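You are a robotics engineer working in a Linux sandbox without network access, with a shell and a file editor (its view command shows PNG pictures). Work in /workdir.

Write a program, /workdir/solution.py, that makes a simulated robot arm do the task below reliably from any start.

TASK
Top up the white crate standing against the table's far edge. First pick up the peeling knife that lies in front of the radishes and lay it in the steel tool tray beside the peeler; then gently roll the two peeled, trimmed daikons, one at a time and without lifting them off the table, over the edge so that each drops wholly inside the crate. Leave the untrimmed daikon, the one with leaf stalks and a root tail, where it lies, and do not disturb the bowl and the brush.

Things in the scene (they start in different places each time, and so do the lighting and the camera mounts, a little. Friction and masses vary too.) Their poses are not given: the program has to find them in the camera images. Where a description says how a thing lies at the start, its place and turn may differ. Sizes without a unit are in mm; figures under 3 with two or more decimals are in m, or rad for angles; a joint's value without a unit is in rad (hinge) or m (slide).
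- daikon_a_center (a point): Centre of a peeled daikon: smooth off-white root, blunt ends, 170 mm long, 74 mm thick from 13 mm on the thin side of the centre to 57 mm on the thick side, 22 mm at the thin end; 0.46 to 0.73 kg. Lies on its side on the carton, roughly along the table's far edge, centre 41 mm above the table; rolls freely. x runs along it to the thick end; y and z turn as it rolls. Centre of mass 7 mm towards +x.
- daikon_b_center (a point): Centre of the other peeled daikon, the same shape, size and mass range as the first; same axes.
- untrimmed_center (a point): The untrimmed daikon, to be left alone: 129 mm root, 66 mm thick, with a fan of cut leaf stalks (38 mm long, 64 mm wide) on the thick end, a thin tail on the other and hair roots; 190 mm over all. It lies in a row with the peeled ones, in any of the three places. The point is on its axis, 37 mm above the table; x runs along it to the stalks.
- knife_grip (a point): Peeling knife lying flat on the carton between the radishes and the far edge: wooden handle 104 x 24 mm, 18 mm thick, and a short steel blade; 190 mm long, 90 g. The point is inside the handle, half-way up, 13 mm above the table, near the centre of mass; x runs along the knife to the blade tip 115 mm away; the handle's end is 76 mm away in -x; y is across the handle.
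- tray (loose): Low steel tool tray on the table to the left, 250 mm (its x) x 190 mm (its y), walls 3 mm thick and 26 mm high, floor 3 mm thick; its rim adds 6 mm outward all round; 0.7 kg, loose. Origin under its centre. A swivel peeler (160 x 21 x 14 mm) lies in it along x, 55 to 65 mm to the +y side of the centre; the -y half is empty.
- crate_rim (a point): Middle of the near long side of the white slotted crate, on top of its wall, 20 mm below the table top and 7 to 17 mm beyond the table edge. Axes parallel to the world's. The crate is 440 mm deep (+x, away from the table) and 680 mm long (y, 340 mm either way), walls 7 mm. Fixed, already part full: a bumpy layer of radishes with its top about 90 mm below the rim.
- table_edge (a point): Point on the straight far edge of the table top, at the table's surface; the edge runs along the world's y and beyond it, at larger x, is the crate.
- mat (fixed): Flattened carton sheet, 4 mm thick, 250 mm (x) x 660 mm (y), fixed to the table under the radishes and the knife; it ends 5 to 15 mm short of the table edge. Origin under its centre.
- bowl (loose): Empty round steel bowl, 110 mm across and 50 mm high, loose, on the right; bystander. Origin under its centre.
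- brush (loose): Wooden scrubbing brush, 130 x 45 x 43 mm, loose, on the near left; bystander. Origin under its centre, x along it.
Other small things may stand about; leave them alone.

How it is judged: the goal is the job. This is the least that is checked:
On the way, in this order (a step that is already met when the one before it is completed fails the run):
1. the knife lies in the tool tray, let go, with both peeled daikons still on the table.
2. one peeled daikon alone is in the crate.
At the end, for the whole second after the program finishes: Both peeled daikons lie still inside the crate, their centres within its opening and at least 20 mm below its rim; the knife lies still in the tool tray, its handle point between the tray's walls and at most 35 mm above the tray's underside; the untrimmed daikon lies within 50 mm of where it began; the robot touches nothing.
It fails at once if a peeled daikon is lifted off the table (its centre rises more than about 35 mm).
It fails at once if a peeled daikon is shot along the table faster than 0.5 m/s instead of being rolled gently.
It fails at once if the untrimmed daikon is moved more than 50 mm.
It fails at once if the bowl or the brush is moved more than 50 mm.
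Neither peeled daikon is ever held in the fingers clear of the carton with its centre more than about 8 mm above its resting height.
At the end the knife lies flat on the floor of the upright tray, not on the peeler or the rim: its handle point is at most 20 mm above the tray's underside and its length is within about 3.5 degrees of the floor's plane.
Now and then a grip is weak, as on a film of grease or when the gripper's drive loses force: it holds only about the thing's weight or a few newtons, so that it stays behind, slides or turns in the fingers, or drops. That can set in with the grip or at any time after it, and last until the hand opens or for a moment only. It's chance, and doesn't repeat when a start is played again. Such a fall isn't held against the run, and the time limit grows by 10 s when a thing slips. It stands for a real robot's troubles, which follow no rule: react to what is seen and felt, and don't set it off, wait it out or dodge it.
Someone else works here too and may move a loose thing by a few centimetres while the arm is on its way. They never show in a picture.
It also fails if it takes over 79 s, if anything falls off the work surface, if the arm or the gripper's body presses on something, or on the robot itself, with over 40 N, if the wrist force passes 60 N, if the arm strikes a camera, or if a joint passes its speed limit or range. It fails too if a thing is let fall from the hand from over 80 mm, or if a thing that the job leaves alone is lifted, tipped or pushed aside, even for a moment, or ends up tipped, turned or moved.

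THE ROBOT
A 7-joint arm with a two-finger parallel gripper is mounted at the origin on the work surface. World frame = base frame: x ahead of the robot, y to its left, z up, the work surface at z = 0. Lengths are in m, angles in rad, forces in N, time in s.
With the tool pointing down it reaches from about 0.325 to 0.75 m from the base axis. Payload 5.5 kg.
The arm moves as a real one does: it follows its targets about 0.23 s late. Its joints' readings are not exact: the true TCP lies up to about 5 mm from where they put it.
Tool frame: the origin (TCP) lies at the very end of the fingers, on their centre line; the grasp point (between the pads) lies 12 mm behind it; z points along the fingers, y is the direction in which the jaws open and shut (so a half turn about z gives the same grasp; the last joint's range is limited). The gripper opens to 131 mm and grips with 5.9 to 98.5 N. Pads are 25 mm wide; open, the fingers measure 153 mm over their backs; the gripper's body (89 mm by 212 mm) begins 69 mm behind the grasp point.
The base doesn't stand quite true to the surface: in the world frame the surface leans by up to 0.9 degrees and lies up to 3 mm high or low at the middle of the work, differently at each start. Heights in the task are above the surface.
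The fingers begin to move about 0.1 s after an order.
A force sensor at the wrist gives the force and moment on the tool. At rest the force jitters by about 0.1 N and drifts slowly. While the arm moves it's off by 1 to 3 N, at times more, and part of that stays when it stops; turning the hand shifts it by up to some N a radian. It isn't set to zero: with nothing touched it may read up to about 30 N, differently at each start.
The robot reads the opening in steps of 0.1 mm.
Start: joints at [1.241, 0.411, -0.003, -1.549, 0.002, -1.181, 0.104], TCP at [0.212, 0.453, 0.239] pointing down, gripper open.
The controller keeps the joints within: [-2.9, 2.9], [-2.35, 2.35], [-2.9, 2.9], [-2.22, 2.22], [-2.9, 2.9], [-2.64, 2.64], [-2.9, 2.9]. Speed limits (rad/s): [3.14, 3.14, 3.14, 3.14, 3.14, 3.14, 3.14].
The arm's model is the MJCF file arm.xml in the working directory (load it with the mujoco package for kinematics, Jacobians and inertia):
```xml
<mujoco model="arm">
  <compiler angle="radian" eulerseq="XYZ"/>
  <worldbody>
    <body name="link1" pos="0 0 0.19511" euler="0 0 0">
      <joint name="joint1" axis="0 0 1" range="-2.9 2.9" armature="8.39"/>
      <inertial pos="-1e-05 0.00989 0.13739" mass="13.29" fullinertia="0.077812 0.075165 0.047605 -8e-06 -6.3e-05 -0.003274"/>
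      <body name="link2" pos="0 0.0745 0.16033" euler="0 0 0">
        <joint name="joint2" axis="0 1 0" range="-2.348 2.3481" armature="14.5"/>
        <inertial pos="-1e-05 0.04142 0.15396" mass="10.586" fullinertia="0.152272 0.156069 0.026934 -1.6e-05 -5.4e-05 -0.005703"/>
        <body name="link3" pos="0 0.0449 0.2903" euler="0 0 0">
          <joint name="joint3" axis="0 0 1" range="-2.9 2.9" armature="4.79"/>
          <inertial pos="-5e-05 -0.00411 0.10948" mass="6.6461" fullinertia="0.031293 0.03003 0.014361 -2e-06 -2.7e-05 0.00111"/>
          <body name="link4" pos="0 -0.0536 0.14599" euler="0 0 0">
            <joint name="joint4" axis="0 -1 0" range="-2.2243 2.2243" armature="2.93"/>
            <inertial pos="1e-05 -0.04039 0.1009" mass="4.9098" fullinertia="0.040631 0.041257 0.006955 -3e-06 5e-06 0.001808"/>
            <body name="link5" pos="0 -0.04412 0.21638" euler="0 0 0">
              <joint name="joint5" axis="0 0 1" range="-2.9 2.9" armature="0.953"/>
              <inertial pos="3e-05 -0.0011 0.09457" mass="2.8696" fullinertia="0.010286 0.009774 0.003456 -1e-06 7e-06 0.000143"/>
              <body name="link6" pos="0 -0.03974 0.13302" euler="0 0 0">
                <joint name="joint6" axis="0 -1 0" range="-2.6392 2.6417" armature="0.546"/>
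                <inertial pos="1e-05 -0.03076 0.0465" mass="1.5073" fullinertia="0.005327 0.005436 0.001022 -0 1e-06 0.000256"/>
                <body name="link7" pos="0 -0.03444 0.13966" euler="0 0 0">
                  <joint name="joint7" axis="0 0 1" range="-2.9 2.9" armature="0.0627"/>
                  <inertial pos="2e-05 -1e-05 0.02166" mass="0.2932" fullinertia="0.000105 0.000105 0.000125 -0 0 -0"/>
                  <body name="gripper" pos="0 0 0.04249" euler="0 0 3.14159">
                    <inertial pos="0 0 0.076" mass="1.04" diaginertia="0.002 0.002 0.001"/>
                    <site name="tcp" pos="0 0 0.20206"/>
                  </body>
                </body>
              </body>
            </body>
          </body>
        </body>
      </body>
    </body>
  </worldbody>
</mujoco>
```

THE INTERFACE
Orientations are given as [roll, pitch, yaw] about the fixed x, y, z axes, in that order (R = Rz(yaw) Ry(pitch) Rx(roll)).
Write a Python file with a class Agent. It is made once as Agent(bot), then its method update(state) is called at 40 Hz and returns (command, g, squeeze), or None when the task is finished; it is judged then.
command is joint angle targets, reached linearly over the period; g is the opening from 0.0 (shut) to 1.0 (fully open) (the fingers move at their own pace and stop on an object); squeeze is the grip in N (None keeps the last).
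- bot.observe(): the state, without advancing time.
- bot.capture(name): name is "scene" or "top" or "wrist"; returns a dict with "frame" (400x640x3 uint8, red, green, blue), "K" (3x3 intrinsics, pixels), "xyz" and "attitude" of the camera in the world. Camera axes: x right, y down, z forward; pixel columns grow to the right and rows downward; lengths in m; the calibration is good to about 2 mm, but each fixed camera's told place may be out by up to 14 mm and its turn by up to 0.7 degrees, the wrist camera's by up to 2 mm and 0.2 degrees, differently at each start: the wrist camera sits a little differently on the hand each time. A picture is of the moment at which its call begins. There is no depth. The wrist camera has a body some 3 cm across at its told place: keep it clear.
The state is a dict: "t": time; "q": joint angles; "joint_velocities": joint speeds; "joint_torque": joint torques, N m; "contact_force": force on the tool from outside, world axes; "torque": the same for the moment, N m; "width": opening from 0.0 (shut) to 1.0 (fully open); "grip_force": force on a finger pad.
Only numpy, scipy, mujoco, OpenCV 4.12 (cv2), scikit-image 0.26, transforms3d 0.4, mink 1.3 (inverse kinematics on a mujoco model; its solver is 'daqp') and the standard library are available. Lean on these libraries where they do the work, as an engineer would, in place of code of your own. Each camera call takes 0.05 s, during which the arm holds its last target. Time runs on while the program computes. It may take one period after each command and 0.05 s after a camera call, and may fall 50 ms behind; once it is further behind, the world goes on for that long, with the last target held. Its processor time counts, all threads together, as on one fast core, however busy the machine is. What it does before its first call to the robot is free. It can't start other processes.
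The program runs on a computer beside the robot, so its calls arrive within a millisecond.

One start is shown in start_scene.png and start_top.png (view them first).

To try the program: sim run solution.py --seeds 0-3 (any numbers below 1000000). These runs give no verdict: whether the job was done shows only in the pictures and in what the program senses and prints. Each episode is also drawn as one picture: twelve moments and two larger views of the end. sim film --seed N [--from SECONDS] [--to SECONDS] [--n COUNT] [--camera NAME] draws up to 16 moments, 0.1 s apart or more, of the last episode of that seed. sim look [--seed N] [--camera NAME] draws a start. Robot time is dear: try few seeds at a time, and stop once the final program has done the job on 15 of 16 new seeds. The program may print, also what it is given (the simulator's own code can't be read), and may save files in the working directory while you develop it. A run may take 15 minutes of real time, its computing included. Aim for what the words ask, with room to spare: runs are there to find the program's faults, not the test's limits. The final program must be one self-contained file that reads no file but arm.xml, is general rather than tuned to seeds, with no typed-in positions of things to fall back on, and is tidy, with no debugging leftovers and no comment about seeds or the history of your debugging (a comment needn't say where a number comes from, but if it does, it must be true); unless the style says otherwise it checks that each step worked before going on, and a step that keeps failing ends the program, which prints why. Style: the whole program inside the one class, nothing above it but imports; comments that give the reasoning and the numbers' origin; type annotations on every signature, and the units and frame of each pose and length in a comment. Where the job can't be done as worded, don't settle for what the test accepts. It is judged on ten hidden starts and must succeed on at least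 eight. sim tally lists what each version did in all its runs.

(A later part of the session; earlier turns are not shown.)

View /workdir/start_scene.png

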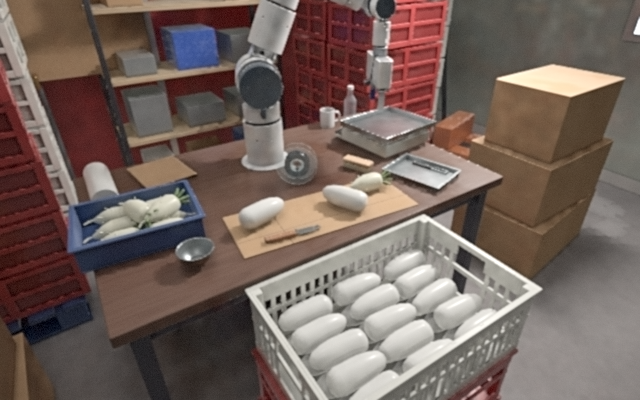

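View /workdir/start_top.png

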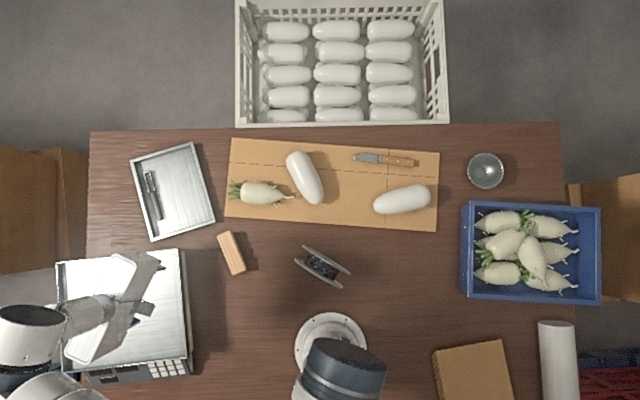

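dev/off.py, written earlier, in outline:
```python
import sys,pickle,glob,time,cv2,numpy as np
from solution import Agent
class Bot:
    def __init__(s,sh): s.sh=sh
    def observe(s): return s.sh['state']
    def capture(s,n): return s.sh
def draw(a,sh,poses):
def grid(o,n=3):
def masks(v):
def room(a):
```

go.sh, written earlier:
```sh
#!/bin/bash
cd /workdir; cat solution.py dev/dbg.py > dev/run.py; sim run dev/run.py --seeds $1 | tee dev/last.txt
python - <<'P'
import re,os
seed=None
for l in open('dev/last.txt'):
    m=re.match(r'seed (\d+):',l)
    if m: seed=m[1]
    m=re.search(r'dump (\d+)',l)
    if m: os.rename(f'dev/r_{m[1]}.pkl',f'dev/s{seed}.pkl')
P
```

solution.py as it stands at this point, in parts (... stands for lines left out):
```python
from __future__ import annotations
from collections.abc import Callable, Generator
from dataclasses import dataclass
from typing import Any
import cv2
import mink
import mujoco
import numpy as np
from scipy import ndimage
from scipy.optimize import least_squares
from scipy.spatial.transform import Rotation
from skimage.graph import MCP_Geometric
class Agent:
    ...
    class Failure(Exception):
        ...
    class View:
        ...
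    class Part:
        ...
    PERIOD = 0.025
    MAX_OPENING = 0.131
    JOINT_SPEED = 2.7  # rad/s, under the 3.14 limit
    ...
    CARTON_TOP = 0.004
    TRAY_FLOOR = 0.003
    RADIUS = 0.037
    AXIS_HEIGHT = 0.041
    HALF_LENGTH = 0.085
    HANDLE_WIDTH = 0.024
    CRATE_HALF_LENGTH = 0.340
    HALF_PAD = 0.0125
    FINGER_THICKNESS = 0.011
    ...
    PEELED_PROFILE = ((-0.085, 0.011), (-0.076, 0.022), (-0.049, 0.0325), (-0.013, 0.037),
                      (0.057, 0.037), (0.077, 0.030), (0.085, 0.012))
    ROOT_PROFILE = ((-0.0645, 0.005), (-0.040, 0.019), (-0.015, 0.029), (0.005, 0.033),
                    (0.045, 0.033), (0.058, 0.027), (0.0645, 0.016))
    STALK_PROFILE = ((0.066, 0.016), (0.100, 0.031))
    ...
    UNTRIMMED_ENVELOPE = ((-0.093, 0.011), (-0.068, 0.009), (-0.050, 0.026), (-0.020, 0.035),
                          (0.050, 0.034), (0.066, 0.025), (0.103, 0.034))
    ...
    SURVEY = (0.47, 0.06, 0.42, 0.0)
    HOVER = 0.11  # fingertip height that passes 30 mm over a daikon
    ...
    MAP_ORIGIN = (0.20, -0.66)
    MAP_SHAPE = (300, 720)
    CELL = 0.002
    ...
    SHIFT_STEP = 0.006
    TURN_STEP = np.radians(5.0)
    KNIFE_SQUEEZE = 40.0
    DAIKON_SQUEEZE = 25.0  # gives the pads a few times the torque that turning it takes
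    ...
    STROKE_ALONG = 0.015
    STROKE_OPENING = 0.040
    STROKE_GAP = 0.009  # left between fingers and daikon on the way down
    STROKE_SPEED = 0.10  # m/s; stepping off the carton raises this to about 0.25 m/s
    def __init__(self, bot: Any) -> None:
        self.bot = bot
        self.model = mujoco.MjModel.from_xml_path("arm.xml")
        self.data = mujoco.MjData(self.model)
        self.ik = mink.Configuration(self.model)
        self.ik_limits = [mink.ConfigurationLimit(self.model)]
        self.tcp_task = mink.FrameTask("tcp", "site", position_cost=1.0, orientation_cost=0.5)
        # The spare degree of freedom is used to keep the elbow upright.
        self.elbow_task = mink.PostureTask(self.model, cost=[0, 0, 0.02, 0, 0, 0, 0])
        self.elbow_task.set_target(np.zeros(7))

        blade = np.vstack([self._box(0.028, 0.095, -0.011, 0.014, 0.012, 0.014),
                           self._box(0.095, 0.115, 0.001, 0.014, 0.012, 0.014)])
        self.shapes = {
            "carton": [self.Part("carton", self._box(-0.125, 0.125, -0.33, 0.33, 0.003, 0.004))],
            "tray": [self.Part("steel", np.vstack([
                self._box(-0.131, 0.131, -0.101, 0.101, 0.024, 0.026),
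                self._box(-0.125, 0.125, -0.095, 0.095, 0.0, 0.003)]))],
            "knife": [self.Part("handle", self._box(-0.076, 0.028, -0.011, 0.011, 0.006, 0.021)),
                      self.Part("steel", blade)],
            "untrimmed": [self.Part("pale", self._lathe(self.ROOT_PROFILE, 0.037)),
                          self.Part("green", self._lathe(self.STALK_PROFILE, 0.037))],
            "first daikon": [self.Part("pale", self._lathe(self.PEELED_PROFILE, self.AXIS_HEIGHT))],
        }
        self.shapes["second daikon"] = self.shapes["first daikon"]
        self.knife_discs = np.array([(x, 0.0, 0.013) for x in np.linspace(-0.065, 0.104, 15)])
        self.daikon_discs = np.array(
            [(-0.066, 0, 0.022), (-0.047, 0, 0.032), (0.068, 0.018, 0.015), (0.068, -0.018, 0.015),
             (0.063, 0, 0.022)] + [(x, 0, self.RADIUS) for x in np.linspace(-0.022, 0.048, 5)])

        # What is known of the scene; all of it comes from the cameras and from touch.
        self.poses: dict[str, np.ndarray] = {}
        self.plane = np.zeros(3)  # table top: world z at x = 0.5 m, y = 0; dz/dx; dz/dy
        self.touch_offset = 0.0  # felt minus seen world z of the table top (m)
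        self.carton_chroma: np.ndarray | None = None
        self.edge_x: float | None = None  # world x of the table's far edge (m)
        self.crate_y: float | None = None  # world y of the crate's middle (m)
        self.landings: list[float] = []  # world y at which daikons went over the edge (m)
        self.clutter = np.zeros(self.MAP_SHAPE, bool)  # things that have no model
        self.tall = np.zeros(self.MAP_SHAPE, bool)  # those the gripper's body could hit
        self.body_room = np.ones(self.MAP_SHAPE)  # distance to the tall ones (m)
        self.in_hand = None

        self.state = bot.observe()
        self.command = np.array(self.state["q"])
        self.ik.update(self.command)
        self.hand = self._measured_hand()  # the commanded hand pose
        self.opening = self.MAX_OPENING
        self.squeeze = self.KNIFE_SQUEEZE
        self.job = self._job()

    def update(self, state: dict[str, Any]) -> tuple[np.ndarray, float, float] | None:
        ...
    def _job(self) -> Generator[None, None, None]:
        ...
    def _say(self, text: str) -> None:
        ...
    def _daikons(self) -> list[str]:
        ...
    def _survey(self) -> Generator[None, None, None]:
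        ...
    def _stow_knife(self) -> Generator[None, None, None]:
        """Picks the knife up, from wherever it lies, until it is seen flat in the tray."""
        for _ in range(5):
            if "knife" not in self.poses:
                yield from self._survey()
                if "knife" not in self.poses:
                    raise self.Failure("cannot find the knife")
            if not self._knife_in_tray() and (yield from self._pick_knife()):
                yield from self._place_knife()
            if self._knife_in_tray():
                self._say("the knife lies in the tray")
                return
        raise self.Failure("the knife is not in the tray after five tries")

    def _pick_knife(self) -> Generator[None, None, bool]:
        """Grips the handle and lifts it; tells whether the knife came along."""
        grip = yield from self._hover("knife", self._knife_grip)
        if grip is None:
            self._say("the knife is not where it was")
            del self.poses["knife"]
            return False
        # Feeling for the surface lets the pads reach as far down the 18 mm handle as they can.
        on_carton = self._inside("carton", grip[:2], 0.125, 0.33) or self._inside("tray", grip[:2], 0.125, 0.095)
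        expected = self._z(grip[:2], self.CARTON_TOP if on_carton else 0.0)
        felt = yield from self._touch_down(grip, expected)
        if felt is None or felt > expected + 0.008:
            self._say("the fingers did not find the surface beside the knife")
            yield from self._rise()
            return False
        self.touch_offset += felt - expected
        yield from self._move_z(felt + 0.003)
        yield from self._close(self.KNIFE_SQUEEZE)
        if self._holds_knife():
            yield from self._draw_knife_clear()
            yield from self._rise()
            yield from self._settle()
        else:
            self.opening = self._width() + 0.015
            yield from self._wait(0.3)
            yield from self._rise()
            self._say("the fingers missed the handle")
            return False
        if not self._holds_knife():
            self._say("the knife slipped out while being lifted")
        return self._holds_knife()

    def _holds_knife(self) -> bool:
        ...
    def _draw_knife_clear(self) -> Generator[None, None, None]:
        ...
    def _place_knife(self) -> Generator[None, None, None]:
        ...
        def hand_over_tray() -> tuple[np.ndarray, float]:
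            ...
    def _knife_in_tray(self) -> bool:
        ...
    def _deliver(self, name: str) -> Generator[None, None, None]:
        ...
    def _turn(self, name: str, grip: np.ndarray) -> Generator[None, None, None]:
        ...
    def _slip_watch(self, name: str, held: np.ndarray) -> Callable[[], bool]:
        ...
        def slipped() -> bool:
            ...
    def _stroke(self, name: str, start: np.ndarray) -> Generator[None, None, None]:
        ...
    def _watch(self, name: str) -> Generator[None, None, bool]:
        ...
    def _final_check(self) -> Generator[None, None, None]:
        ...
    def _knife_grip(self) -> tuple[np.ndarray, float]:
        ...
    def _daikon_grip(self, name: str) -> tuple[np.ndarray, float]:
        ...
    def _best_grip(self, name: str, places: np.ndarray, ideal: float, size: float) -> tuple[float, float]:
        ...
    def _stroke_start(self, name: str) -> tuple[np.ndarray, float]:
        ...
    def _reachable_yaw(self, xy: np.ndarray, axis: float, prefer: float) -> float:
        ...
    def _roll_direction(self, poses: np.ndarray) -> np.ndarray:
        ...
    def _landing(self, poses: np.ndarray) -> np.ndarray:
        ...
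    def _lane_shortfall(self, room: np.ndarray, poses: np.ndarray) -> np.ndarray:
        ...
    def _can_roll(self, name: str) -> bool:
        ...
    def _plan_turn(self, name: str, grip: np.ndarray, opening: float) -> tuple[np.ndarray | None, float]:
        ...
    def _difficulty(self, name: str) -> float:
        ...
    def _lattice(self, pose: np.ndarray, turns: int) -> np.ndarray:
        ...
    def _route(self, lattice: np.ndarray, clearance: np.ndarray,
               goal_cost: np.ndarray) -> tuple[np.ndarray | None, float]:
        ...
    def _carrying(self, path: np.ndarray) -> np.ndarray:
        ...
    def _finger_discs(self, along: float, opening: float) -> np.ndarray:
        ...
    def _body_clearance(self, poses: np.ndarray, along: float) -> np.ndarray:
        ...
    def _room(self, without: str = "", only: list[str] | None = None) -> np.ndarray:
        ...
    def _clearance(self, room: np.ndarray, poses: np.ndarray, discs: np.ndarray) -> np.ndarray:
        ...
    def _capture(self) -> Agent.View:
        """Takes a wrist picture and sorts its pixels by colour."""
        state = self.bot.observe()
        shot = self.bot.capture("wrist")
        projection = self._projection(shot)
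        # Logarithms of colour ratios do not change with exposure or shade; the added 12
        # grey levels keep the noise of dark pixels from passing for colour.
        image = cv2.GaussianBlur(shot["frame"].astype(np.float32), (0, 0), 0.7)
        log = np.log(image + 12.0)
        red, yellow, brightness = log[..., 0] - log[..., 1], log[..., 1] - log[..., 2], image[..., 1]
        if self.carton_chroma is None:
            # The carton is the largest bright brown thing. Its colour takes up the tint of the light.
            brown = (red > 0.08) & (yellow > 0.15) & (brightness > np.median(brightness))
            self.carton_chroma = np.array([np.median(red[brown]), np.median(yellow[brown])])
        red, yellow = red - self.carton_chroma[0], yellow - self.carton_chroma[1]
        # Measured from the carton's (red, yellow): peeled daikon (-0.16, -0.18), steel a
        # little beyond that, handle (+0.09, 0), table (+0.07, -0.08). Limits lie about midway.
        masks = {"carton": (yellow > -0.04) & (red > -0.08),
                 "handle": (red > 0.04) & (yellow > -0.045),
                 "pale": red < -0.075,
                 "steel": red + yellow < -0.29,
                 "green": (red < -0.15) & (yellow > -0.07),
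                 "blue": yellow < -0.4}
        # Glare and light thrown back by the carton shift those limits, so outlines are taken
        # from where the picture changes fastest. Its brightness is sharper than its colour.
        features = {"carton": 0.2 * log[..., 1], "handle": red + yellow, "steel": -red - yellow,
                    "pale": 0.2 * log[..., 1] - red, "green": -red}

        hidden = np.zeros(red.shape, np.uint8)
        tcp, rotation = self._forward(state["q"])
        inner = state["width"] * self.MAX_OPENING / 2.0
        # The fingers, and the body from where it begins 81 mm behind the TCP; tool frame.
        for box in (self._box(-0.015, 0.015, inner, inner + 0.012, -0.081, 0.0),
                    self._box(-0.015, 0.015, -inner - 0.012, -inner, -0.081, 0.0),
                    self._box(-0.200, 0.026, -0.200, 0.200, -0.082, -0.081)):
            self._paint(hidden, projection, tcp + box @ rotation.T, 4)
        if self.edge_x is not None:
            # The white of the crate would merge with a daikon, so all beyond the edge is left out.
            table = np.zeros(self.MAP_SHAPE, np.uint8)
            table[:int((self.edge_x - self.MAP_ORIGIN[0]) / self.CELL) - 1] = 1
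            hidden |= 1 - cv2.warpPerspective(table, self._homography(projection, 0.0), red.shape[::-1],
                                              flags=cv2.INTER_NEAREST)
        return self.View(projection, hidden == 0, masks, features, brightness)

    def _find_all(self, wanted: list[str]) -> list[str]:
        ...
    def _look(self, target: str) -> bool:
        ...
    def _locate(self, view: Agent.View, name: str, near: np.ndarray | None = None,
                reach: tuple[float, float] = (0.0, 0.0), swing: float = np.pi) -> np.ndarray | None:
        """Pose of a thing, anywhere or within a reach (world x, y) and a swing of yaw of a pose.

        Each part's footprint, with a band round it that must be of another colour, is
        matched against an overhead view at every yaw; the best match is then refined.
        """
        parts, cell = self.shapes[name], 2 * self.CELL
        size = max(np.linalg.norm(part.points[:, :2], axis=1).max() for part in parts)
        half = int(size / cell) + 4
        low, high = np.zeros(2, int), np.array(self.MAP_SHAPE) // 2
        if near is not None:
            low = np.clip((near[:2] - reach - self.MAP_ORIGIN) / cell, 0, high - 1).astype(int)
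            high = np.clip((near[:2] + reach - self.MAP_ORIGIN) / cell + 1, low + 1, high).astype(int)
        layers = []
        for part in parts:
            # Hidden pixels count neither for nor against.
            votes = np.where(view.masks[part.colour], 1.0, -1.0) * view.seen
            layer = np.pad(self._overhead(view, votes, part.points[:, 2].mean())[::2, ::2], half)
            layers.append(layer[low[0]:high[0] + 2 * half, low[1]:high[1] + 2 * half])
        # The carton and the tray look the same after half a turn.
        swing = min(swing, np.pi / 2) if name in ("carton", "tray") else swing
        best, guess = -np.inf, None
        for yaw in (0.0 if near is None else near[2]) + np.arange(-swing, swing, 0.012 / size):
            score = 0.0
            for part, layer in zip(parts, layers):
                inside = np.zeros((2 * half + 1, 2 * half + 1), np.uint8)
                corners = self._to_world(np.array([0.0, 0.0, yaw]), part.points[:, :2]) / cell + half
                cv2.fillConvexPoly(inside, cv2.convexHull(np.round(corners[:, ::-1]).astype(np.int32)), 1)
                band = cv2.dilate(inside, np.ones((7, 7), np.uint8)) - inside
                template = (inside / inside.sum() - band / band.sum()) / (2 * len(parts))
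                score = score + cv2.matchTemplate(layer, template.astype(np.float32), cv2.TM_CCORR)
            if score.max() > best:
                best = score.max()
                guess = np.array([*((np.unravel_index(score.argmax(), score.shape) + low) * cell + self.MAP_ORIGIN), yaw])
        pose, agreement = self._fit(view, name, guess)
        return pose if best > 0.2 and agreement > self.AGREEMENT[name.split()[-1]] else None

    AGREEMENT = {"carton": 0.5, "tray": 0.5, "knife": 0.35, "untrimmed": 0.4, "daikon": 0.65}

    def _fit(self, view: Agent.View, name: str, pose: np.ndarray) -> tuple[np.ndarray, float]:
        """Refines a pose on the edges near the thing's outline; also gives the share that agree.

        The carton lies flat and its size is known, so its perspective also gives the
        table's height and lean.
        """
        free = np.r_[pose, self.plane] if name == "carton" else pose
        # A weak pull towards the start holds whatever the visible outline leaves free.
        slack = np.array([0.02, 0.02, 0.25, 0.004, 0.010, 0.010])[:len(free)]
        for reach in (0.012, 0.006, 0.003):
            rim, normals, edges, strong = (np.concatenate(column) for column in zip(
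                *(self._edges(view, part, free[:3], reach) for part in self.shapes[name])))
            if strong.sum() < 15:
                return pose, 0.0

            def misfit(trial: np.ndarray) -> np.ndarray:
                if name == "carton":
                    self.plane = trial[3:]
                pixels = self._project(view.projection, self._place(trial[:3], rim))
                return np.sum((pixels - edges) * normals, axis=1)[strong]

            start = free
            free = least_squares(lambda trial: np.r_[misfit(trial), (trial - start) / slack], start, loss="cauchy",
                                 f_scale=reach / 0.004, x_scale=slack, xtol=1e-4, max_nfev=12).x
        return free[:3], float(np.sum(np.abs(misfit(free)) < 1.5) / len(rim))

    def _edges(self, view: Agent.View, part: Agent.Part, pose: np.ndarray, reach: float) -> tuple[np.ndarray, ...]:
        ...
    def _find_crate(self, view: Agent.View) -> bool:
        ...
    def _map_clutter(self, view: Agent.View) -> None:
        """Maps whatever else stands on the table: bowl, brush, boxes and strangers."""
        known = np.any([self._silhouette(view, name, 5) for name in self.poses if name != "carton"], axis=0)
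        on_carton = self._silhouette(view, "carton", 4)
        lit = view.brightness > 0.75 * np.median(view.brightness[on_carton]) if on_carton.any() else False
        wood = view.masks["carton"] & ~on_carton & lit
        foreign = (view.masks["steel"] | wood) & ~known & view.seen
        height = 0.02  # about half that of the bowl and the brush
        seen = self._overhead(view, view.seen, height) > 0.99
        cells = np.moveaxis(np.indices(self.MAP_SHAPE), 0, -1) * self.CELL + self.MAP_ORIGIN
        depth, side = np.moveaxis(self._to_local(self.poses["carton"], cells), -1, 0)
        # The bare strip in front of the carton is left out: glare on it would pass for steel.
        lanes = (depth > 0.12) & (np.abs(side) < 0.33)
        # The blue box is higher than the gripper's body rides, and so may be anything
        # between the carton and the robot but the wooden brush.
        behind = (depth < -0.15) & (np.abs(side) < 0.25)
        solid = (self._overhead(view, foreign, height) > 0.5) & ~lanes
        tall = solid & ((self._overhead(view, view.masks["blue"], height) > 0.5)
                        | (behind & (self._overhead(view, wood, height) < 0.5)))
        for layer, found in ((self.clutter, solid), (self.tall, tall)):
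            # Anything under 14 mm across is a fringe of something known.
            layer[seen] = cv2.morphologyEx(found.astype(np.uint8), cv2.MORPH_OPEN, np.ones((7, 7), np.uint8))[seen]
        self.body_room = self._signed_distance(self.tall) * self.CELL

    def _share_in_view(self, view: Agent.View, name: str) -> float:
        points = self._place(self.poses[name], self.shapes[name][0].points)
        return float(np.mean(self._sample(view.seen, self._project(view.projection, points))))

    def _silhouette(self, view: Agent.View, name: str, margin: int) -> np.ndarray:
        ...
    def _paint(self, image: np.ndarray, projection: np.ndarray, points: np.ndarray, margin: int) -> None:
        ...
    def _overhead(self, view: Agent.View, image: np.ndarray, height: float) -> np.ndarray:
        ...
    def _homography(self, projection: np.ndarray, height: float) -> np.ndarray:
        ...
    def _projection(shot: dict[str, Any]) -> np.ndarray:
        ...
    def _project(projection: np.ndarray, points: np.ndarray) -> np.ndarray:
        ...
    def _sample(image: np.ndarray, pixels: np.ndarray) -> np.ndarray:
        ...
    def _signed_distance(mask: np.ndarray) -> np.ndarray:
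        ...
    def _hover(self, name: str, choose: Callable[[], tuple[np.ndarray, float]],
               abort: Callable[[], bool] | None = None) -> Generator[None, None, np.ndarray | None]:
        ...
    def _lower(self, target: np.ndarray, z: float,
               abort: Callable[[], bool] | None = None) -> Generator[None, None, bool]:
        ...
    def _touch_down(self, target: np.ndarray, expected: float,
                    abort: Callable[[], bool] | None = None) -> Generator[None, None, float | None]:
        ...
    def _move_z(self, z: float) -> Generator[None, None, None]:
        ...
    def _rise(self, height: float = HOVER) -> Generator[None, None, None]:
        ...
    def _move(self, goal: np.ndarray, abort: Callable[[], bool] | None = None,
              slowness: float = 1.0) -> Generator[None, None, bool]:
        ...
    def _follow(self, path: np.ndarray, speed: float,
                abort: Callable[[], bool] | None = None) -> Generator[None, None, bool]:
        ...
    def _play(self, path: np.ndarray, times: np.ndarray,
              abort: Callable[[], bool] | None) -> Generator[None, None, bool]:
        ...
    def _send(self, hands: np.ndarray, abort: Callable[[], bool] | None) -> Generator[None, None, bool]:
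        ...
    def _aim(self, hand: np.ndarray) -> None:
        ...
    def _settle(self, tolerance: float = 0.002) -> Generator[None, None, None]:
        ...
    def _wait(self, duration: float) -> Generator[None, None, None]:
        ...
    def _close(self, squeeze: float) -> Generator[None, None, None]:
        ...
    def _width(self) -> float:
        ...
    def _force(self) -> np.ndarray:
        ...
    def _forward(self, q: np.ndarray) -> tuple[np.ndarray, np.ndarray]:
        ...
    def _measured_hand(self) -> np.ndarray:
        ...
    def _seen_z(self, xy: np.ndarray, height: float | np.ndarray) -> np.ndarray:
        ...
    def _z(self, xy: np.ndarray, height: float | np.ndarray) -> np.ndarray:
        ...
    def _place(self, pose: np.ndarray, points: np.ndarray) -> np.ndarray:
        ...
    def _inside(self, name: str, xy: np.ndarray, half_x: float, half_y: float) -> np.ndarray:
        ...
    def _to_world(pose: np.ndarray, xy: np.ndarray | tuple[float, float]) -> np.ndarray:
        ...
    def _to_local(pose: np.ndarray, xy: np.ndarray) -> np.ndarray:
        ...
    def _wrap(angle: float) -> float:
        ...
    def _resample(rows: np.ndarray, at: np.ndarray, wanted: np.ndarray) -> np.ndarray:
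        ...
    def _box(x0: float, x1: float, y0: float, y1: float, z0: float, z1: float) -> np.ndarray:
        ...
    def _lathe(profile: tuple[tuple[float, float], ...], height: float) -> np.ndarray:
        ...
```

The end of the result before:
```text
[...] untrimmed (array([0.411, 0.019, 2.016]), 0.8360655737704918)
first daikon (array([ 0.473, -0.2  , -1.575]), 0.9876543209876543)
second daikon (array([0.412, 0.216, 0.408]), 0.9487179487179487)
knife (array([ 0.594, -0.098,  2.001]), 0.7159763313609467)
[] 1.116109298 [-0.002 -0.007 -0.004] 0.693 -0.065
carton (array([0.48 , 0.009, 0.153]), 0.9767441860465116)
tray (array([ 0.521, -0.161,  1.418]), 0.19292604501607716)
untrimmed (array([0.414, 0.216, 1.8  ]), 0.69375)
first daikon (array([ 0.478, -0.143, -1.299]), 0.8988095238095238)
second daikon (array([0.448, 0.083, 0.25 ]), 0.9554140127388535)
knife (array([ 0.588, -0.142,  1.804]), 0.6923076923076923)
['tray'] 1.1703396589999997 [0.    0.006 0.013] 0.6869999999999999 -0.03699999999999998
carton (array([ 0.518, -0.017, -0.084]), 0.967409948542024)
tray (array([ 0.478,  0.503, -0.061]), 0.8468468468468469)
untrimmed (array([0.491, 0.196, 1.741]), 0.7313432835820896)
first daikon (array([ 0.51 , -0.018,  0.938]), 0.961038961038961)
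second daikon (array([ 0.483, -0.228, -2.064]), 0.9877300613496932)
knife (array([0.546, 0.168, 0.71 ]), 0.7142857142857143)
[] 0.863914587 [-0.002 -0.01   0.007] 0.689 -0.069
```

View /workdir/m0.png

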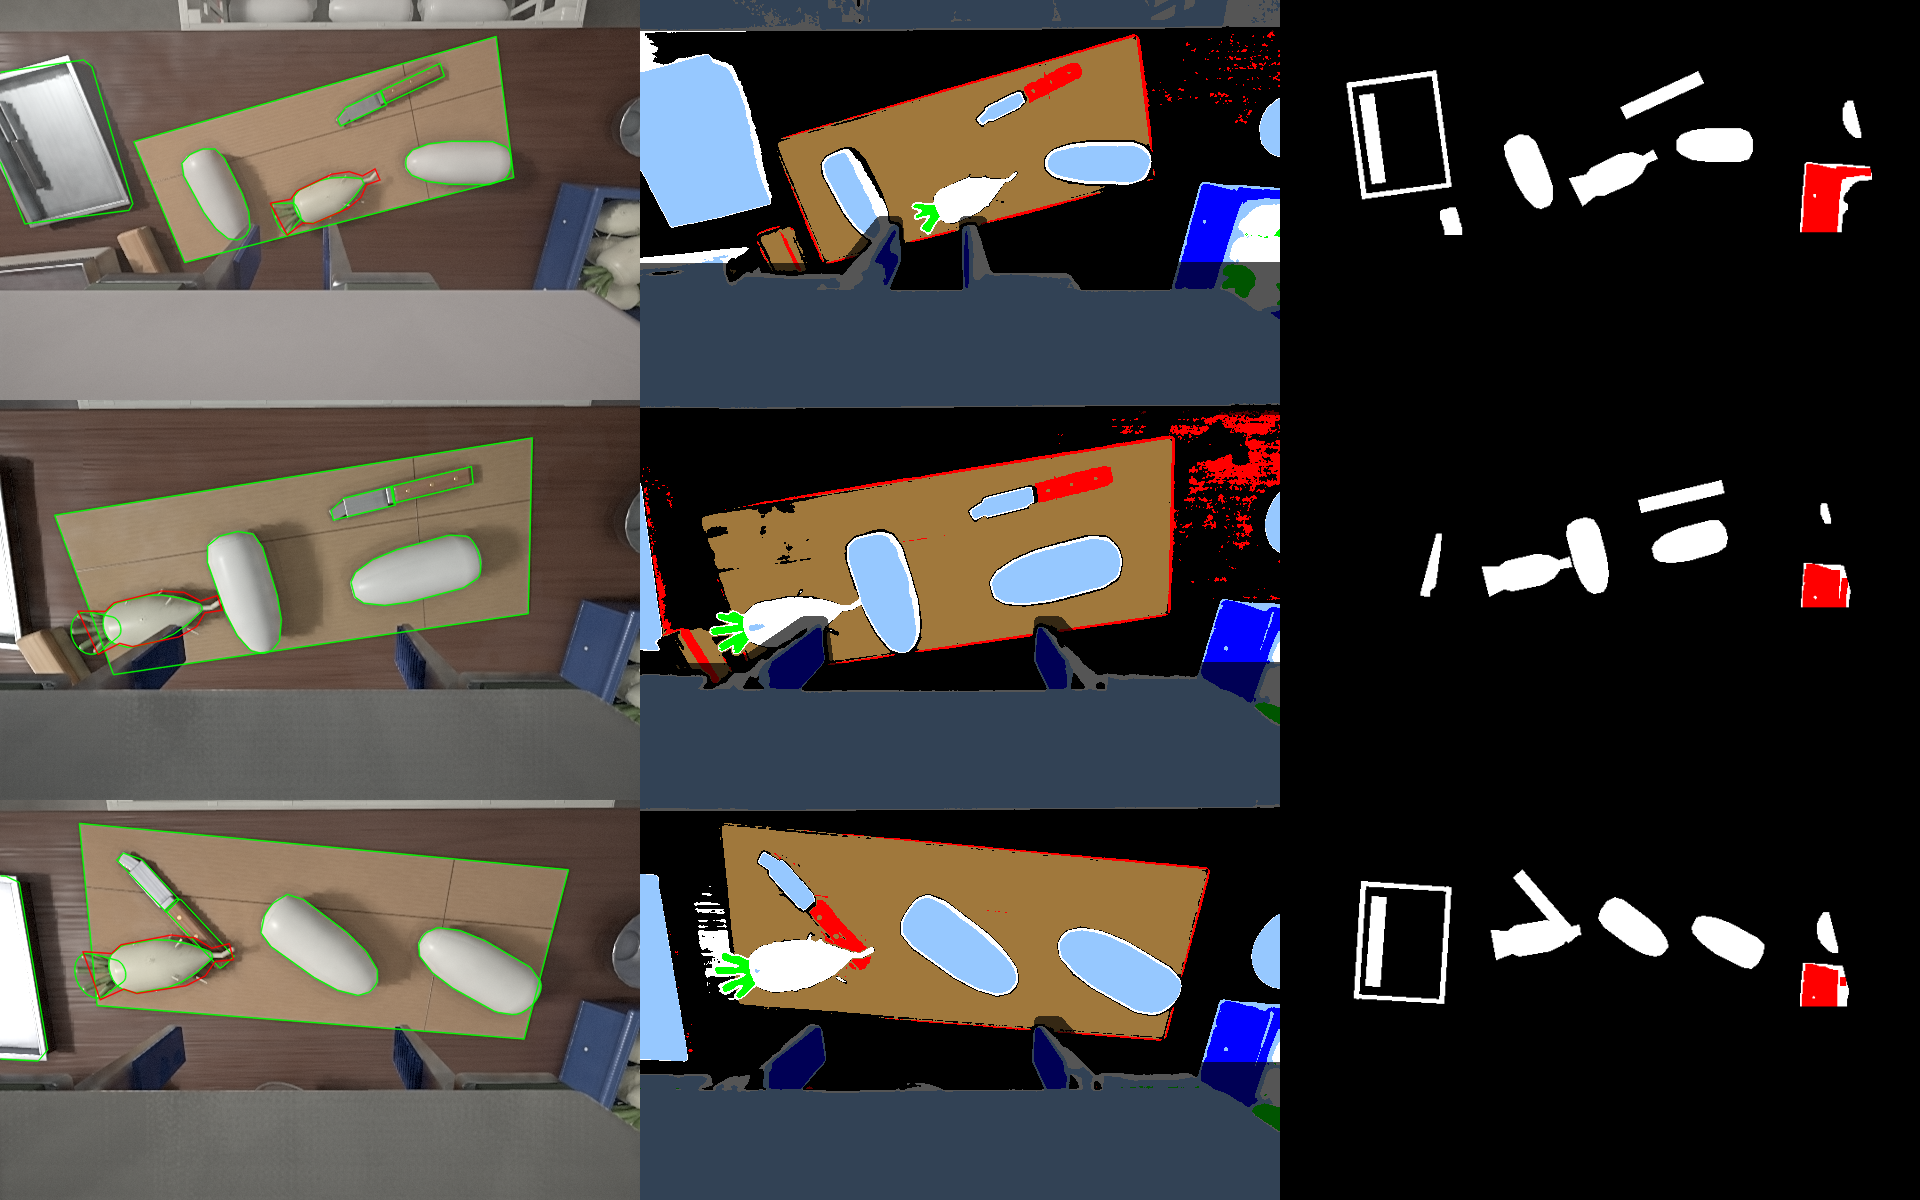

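```bash
cd /workdir; python - <<'E'
s=open('solution.py').read()
s=s.replace('"steel": -red - yellow,\n','"steel": -red - yellow,\n                    "tray": 0.4 * log[..., 1] - red - yellow,\n')
s=s.replace('"tray": [self.Part("steel"','"tray": [self.Part("tray"')
s=s.replace('''                 "blue": yellow < -0.4}''','''                 "tray": red + yellow < -0.31,
                 "blue": yellow < -0.4}''')
s=s.replace("for reach in (0.012, 0.006, 0.003):",'for reach in (0.024,) * (name == "tray") + (0.012, 0.006, 0.003):')
open('solution.py','w').write(s)
E
python dev/off.py | grep tray
cat > dev/show.py <<'E'
import sys;sys.path.insert(0,'dev')
from off import *
D=pickle.load(open(f'dev/s{sys.argv[1]}.pkl','rb'));S=D['shots']
sel=[int(x) for x in sys.argv[2].split(',')] if len(sys.argv)>2 else range(len(S))
a=Agent(Bot(S[0]));o=[]
for i in sel:
    sh=S[i];a.plane=sh['plane'];im=draw(a,sh,sh['poses'] if sh['name']=='wrist' else {})
    if sh['name']=='wrist': im=im[:300]
    else: im=im[:300]
    im=np.ascontiguousarray(im)
    cv2.putText(im,f"{i} t={sh['state']['t']:.1f} "+' '.join(f'{n[:3]}{q:.2f}' for k,n,p,q in D['notes'] if k==i),(3,292),0,.55,(0,255,255),1);o.append(im)
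n=3 if len(o)<=18 else 4
im=grid(o,n);cv2.imwrite(sys.argv[3] if len(sys.argv)>3 else 'm0.png',cv2.resize(im,None,fx=3/n,fy=3/n,interpolation=cv2.INTER_AREA))
E
dev/go.sh 9; python dev/show.py 9
```

View /workdir/m0.png

```text
tray (array([0.492, 0.529, 0.247]), 0.8340425531914893)
tray (array([ 0.52 , -0.158,  1.385]), 0.23870967741935484)
['tray'] 0.9616891939999999 [0.    0.006 0.013] 0.6869999999999999 -0.03699999999999998
tray (array([ 0.479,  0.504, -0.06 ]), 0.8849557522123894)
seed 9: ran (28.65 s, 1.62 s of it while the program computed)
  peaks (forces smoothed over 0.04 s; joint_speed as a share of its limit): {'wrist_N': 14.07, 'joint_speed': 0.38}
  printed:
       touch 0.7 mm, plane [-2.2 -6.7 -3.3] edge 0.695 crate -0.065
       touch -4.1 mm, plane [-2.2 -6.7 -3.3] edge 0.695 crate -0.065
     19.2 s  the knife is not where it was
     24.4 s  the knife is not where it was
     27.0 s  giving up: there is no room for the fingers beside the knife
       dump 1799216396110365
seed 9 drawn, picture: /workdir/pics/film_7_9.png
1 run
```

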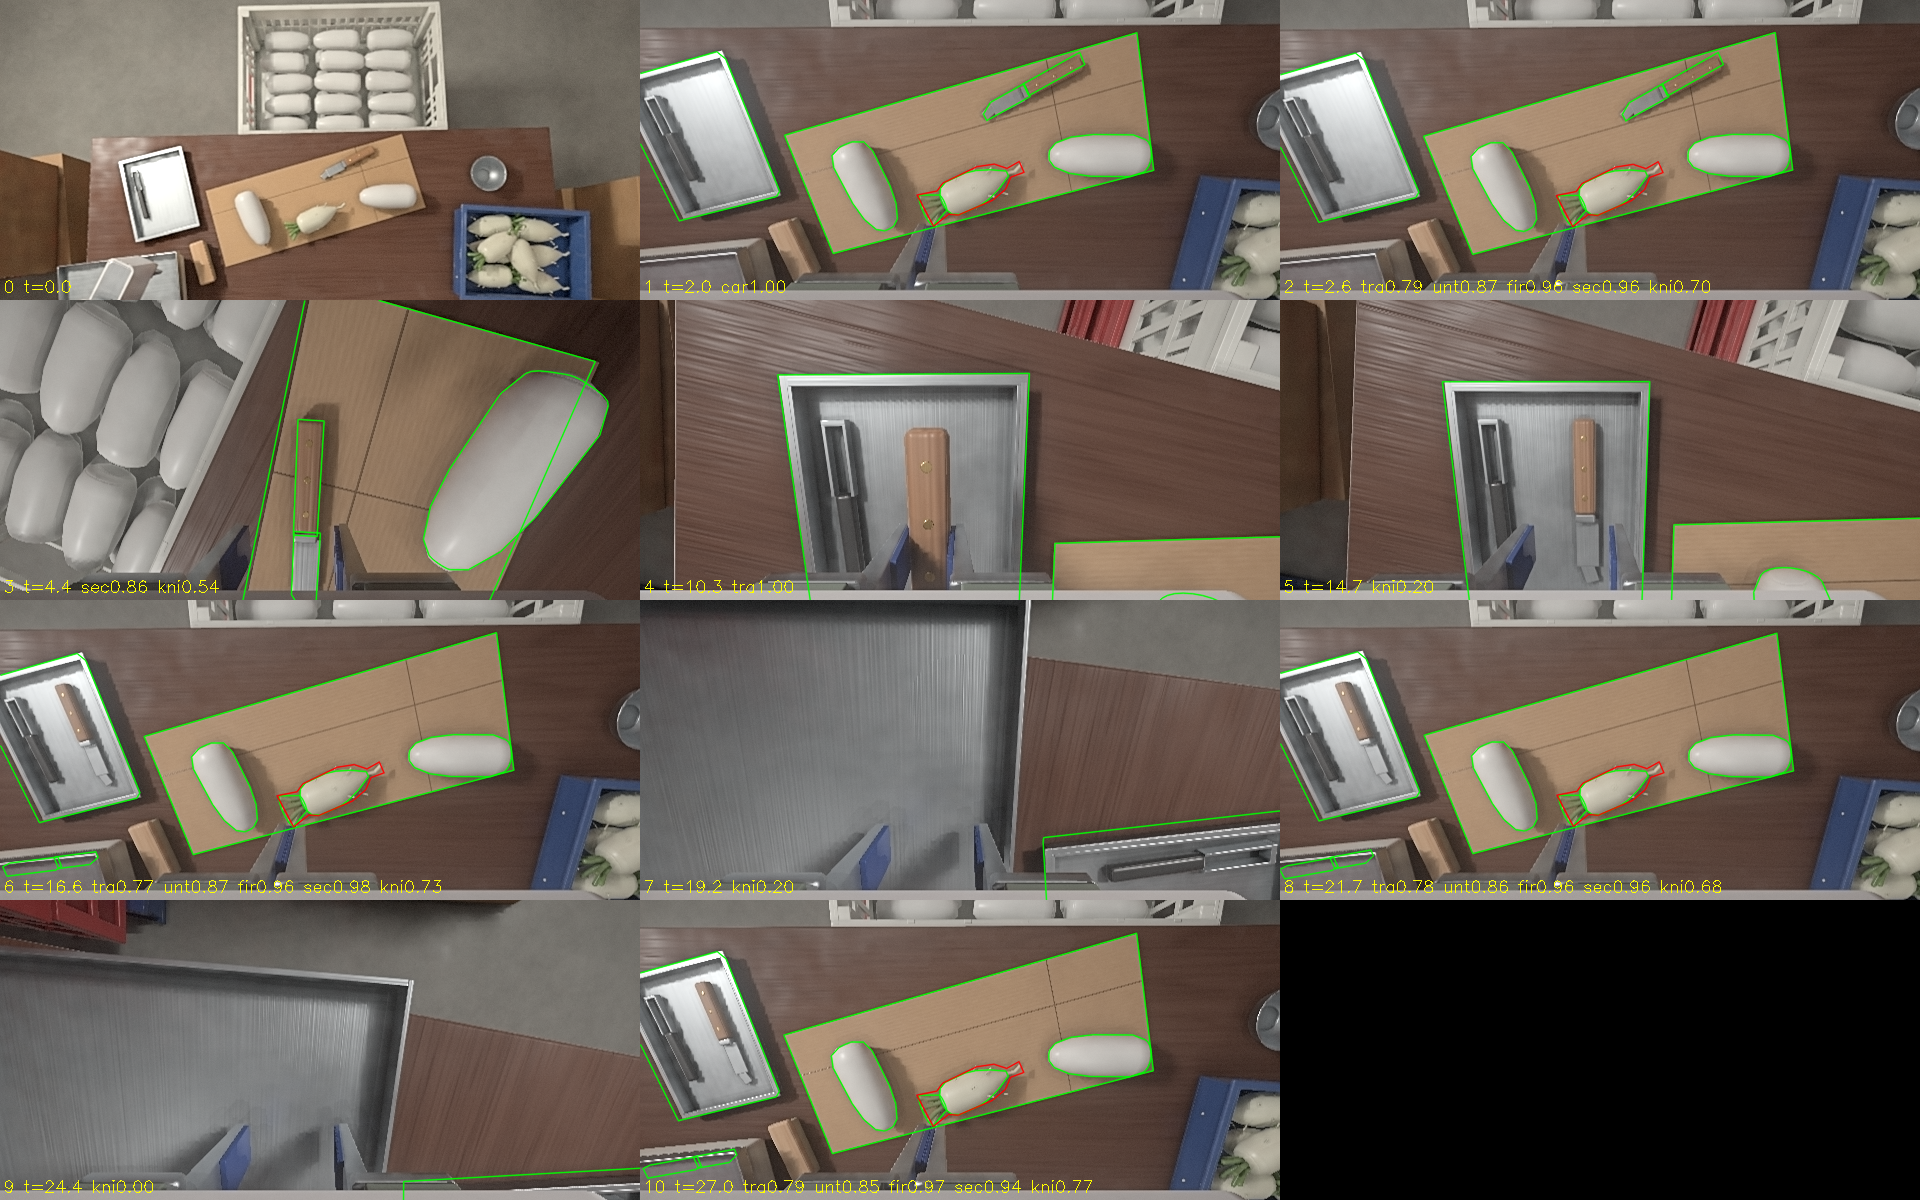

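```bash
cd /workdir; python - <<'E'
s=open('solution.py').read()
def rep(a,b,n=1):
    global s
    assert s.count(a)>=1,a
    s=s.replace(a,b)
rep('''        return self.View(projection, hidden == 0, masks, features, brightness)
''','''        view = self.View(projection, hidden == 0, masks, features, brightness)
        if "tray" in self.poses:
            # The tray's shine washes the handle out, but there it is the only brown thing.
            masks["handle"] |= self._silhouette(view, "tray", 1) & (red + yellow > -0.17)
        return view
''')
rep('''        best, guess = -np.inf, None
''','''        barred = ~self._home_ground(name, self.cells[::2, ::2][low[0]:high[0], low[1]:high[1]])
        best, guess = -np.inf, None
''')
rep('''            score = 0.0
''','''            score = -1.0 * barred
''')
rep('''    AGREEMENT = {''','''    def _home_ground(self, name: str, xy: np.ndarray) -> np.ndarray:
        """Which world (x, y) points a thing may lie at; the table's look-alikes are elsewhere."""
        if name == "carton":
            return np.ones(xy.shape[:-1], bool)
        depth, side = np.moveaxis(self._to_local(self.poses["carton"], xy), -1, 0)
        if name == "tray":
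            return side > 0.33
        # The carton and all in front of it; a dropped knife may also be in or near the tray.
        ground = (depth > -0.15) & (np.abs(side) < 0.38)
        if name == "knife" and "tray" in self.poses:
            ground |= self._inside("tray", xy, 0.16, 0.22)
        return ground

    AGREEMENT = {''')
rep('''        cells = np.moveaxis(np.indices(self.MAP_SHAPE), 0, -1) * self.CELL + self.MAP_ORIGIN
        depth, side = np.moveaxis(self._to_local(self.poses["carton"], cells), -1, 0)''','''        depth, side = np.moveaxis(self._to_local(self.poses["carton"], self.cells), -1, 0)''')
rep('''        self.in_hand = None
''','''        self.cells = np.moveaxis(np.indices(self.MAP_SHAPE), 0, -1) * self.CELL + self.MAP_ORIGIN  # world x, y
        self.in_hand = None
''')
rep('''        points = self._place(self.poses[name], self.shapes[name][0].points)
''','''        own = np.vstack([part.points * (scale, scale, 1.0) for part in self.shapes[name] for scale in (0.3, 0.6, 1.0)])
        points = self._place(self.poses[name], own)
''')
rep('''            if not self._knife_in_tray() and (yield from self._pick_knife()):
                yield from self._place_knife()
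''','''            if (yield from self._pick_knife()):
                yield from self._place_knife()
''')
rep('''        # Feeling for the surface lets''','''        if self._knife_in_tray():  # it has fallen just where it belongs
            return False
        # Feeling for the surface lets''')
open('solution.py','w').write(s)
E
cat > dev/re.py <<'E'
import sys;sys.path.insert(0,'dev')
from off import *
D=pickle.load(open(f'dev/s{sys.argv[1]}.pkl','rb'));S=D['shots'];o=[]
for i in map(int,sys.argv[2].split(',')):
    sh=S[i];pv=S[i-1];a=Agent(Bot(sh));a.plane=sh['plane'];a.poses={k:v.copy() for k,v in sh['poses'].items()};a.edge_x=sh['edge'];a.crate_y=sh['crate'];a.carton_chroma=sh['chroma']
    v=a._capture();fit=a._fit
    def f2(v,n,p): r=fit(v,n,p);print(i,n,r);return r
    a._fit=f2
    for n in sys.argv[3].split(','):
        n=n.replace('_',' ');t=time.process_time();p=a._locate(v,n);print(p,time.process_time()-t)
        if p is not None:a.poses[n]=p
    a.clutter=np.unpackbits(sh['clutter']).reshape(a.MAP_SHAPE)>0;a.tall=np.unpackbits(sh['tall']).reshape(a.MAP_SHAPE)>0
    o+=[draw(a,sh,a.poses),masks(v),np.pad(room(a),((0,133),(0,0),(0,0)))]
cv2.imwrite('m1.png',grid(o))
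E
mv dev/re.py dev/redo.py; python dev/redo.py 9 3,5,6 knife;dev/go.sh 9; python dev/show.py 9
```

View /workdir/m0.png

```text
3 knife (array([ 0.593, -0.096,  2.024]), 0.5079365079365079)
[ 0.593 -0.096  2.024] 0.20316124199999996
5 knife (array([ 0.522,  0.488, -2.89 ]), 0.6028368794326241)
[ 0.522  0.488 -2.89 ] 0.169594652
6 knife (array([ 0.524,  0.489, -2.89 ]), 0.34523809523809523)
None 0.1754482930000001
seed 9: ran (42.91 s, 0.68 s of it while the program computed)
  peaks (forces smoothed over 0.04 s; joint_speed as a share of its limit): {'wrist_N': 35.04, 'joint_speed': 0.42}
  printed:
       touch 0.7 mm, plane [-2.2 -6.7 -3.3] edge 0.695 crate -0.065
       touch -4.1 mm, plane [-2.2 -6.7 -3.3] edge 0.695 crate -0.065
     14.4 s  the knife lies in the tray
     25.7 s  the second daikon rolled over the edge after 0 turn(s), 2 stroke(s)
     29.5 s  the first daikon slipped or snagged in the fingers
       turn 27.5-30.4 dx 1 dy 0 dyaw 0
     32.6 s  the first daikon slipped or snagged in the fingers
       turn 30.7-33.6 dx 1 dy -0 dyaw 0
     36.0 s  the first daikon slipped or snagged in the fingers
       turn 33.9-37.7 dx 15 dy -2 dyaw 11
     40.2 s  the first daikon slipped or snagged in the fingers
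       turn 38.1-41.1 dx 12 dy -1 dyaw 1
     41.5 s  giving up: the first daikon is still not in line with the crate after four turns
       dump 1799216520101528
seed 9 drawn, picture: /workdir/pics/film_8_9.png
1 run
```

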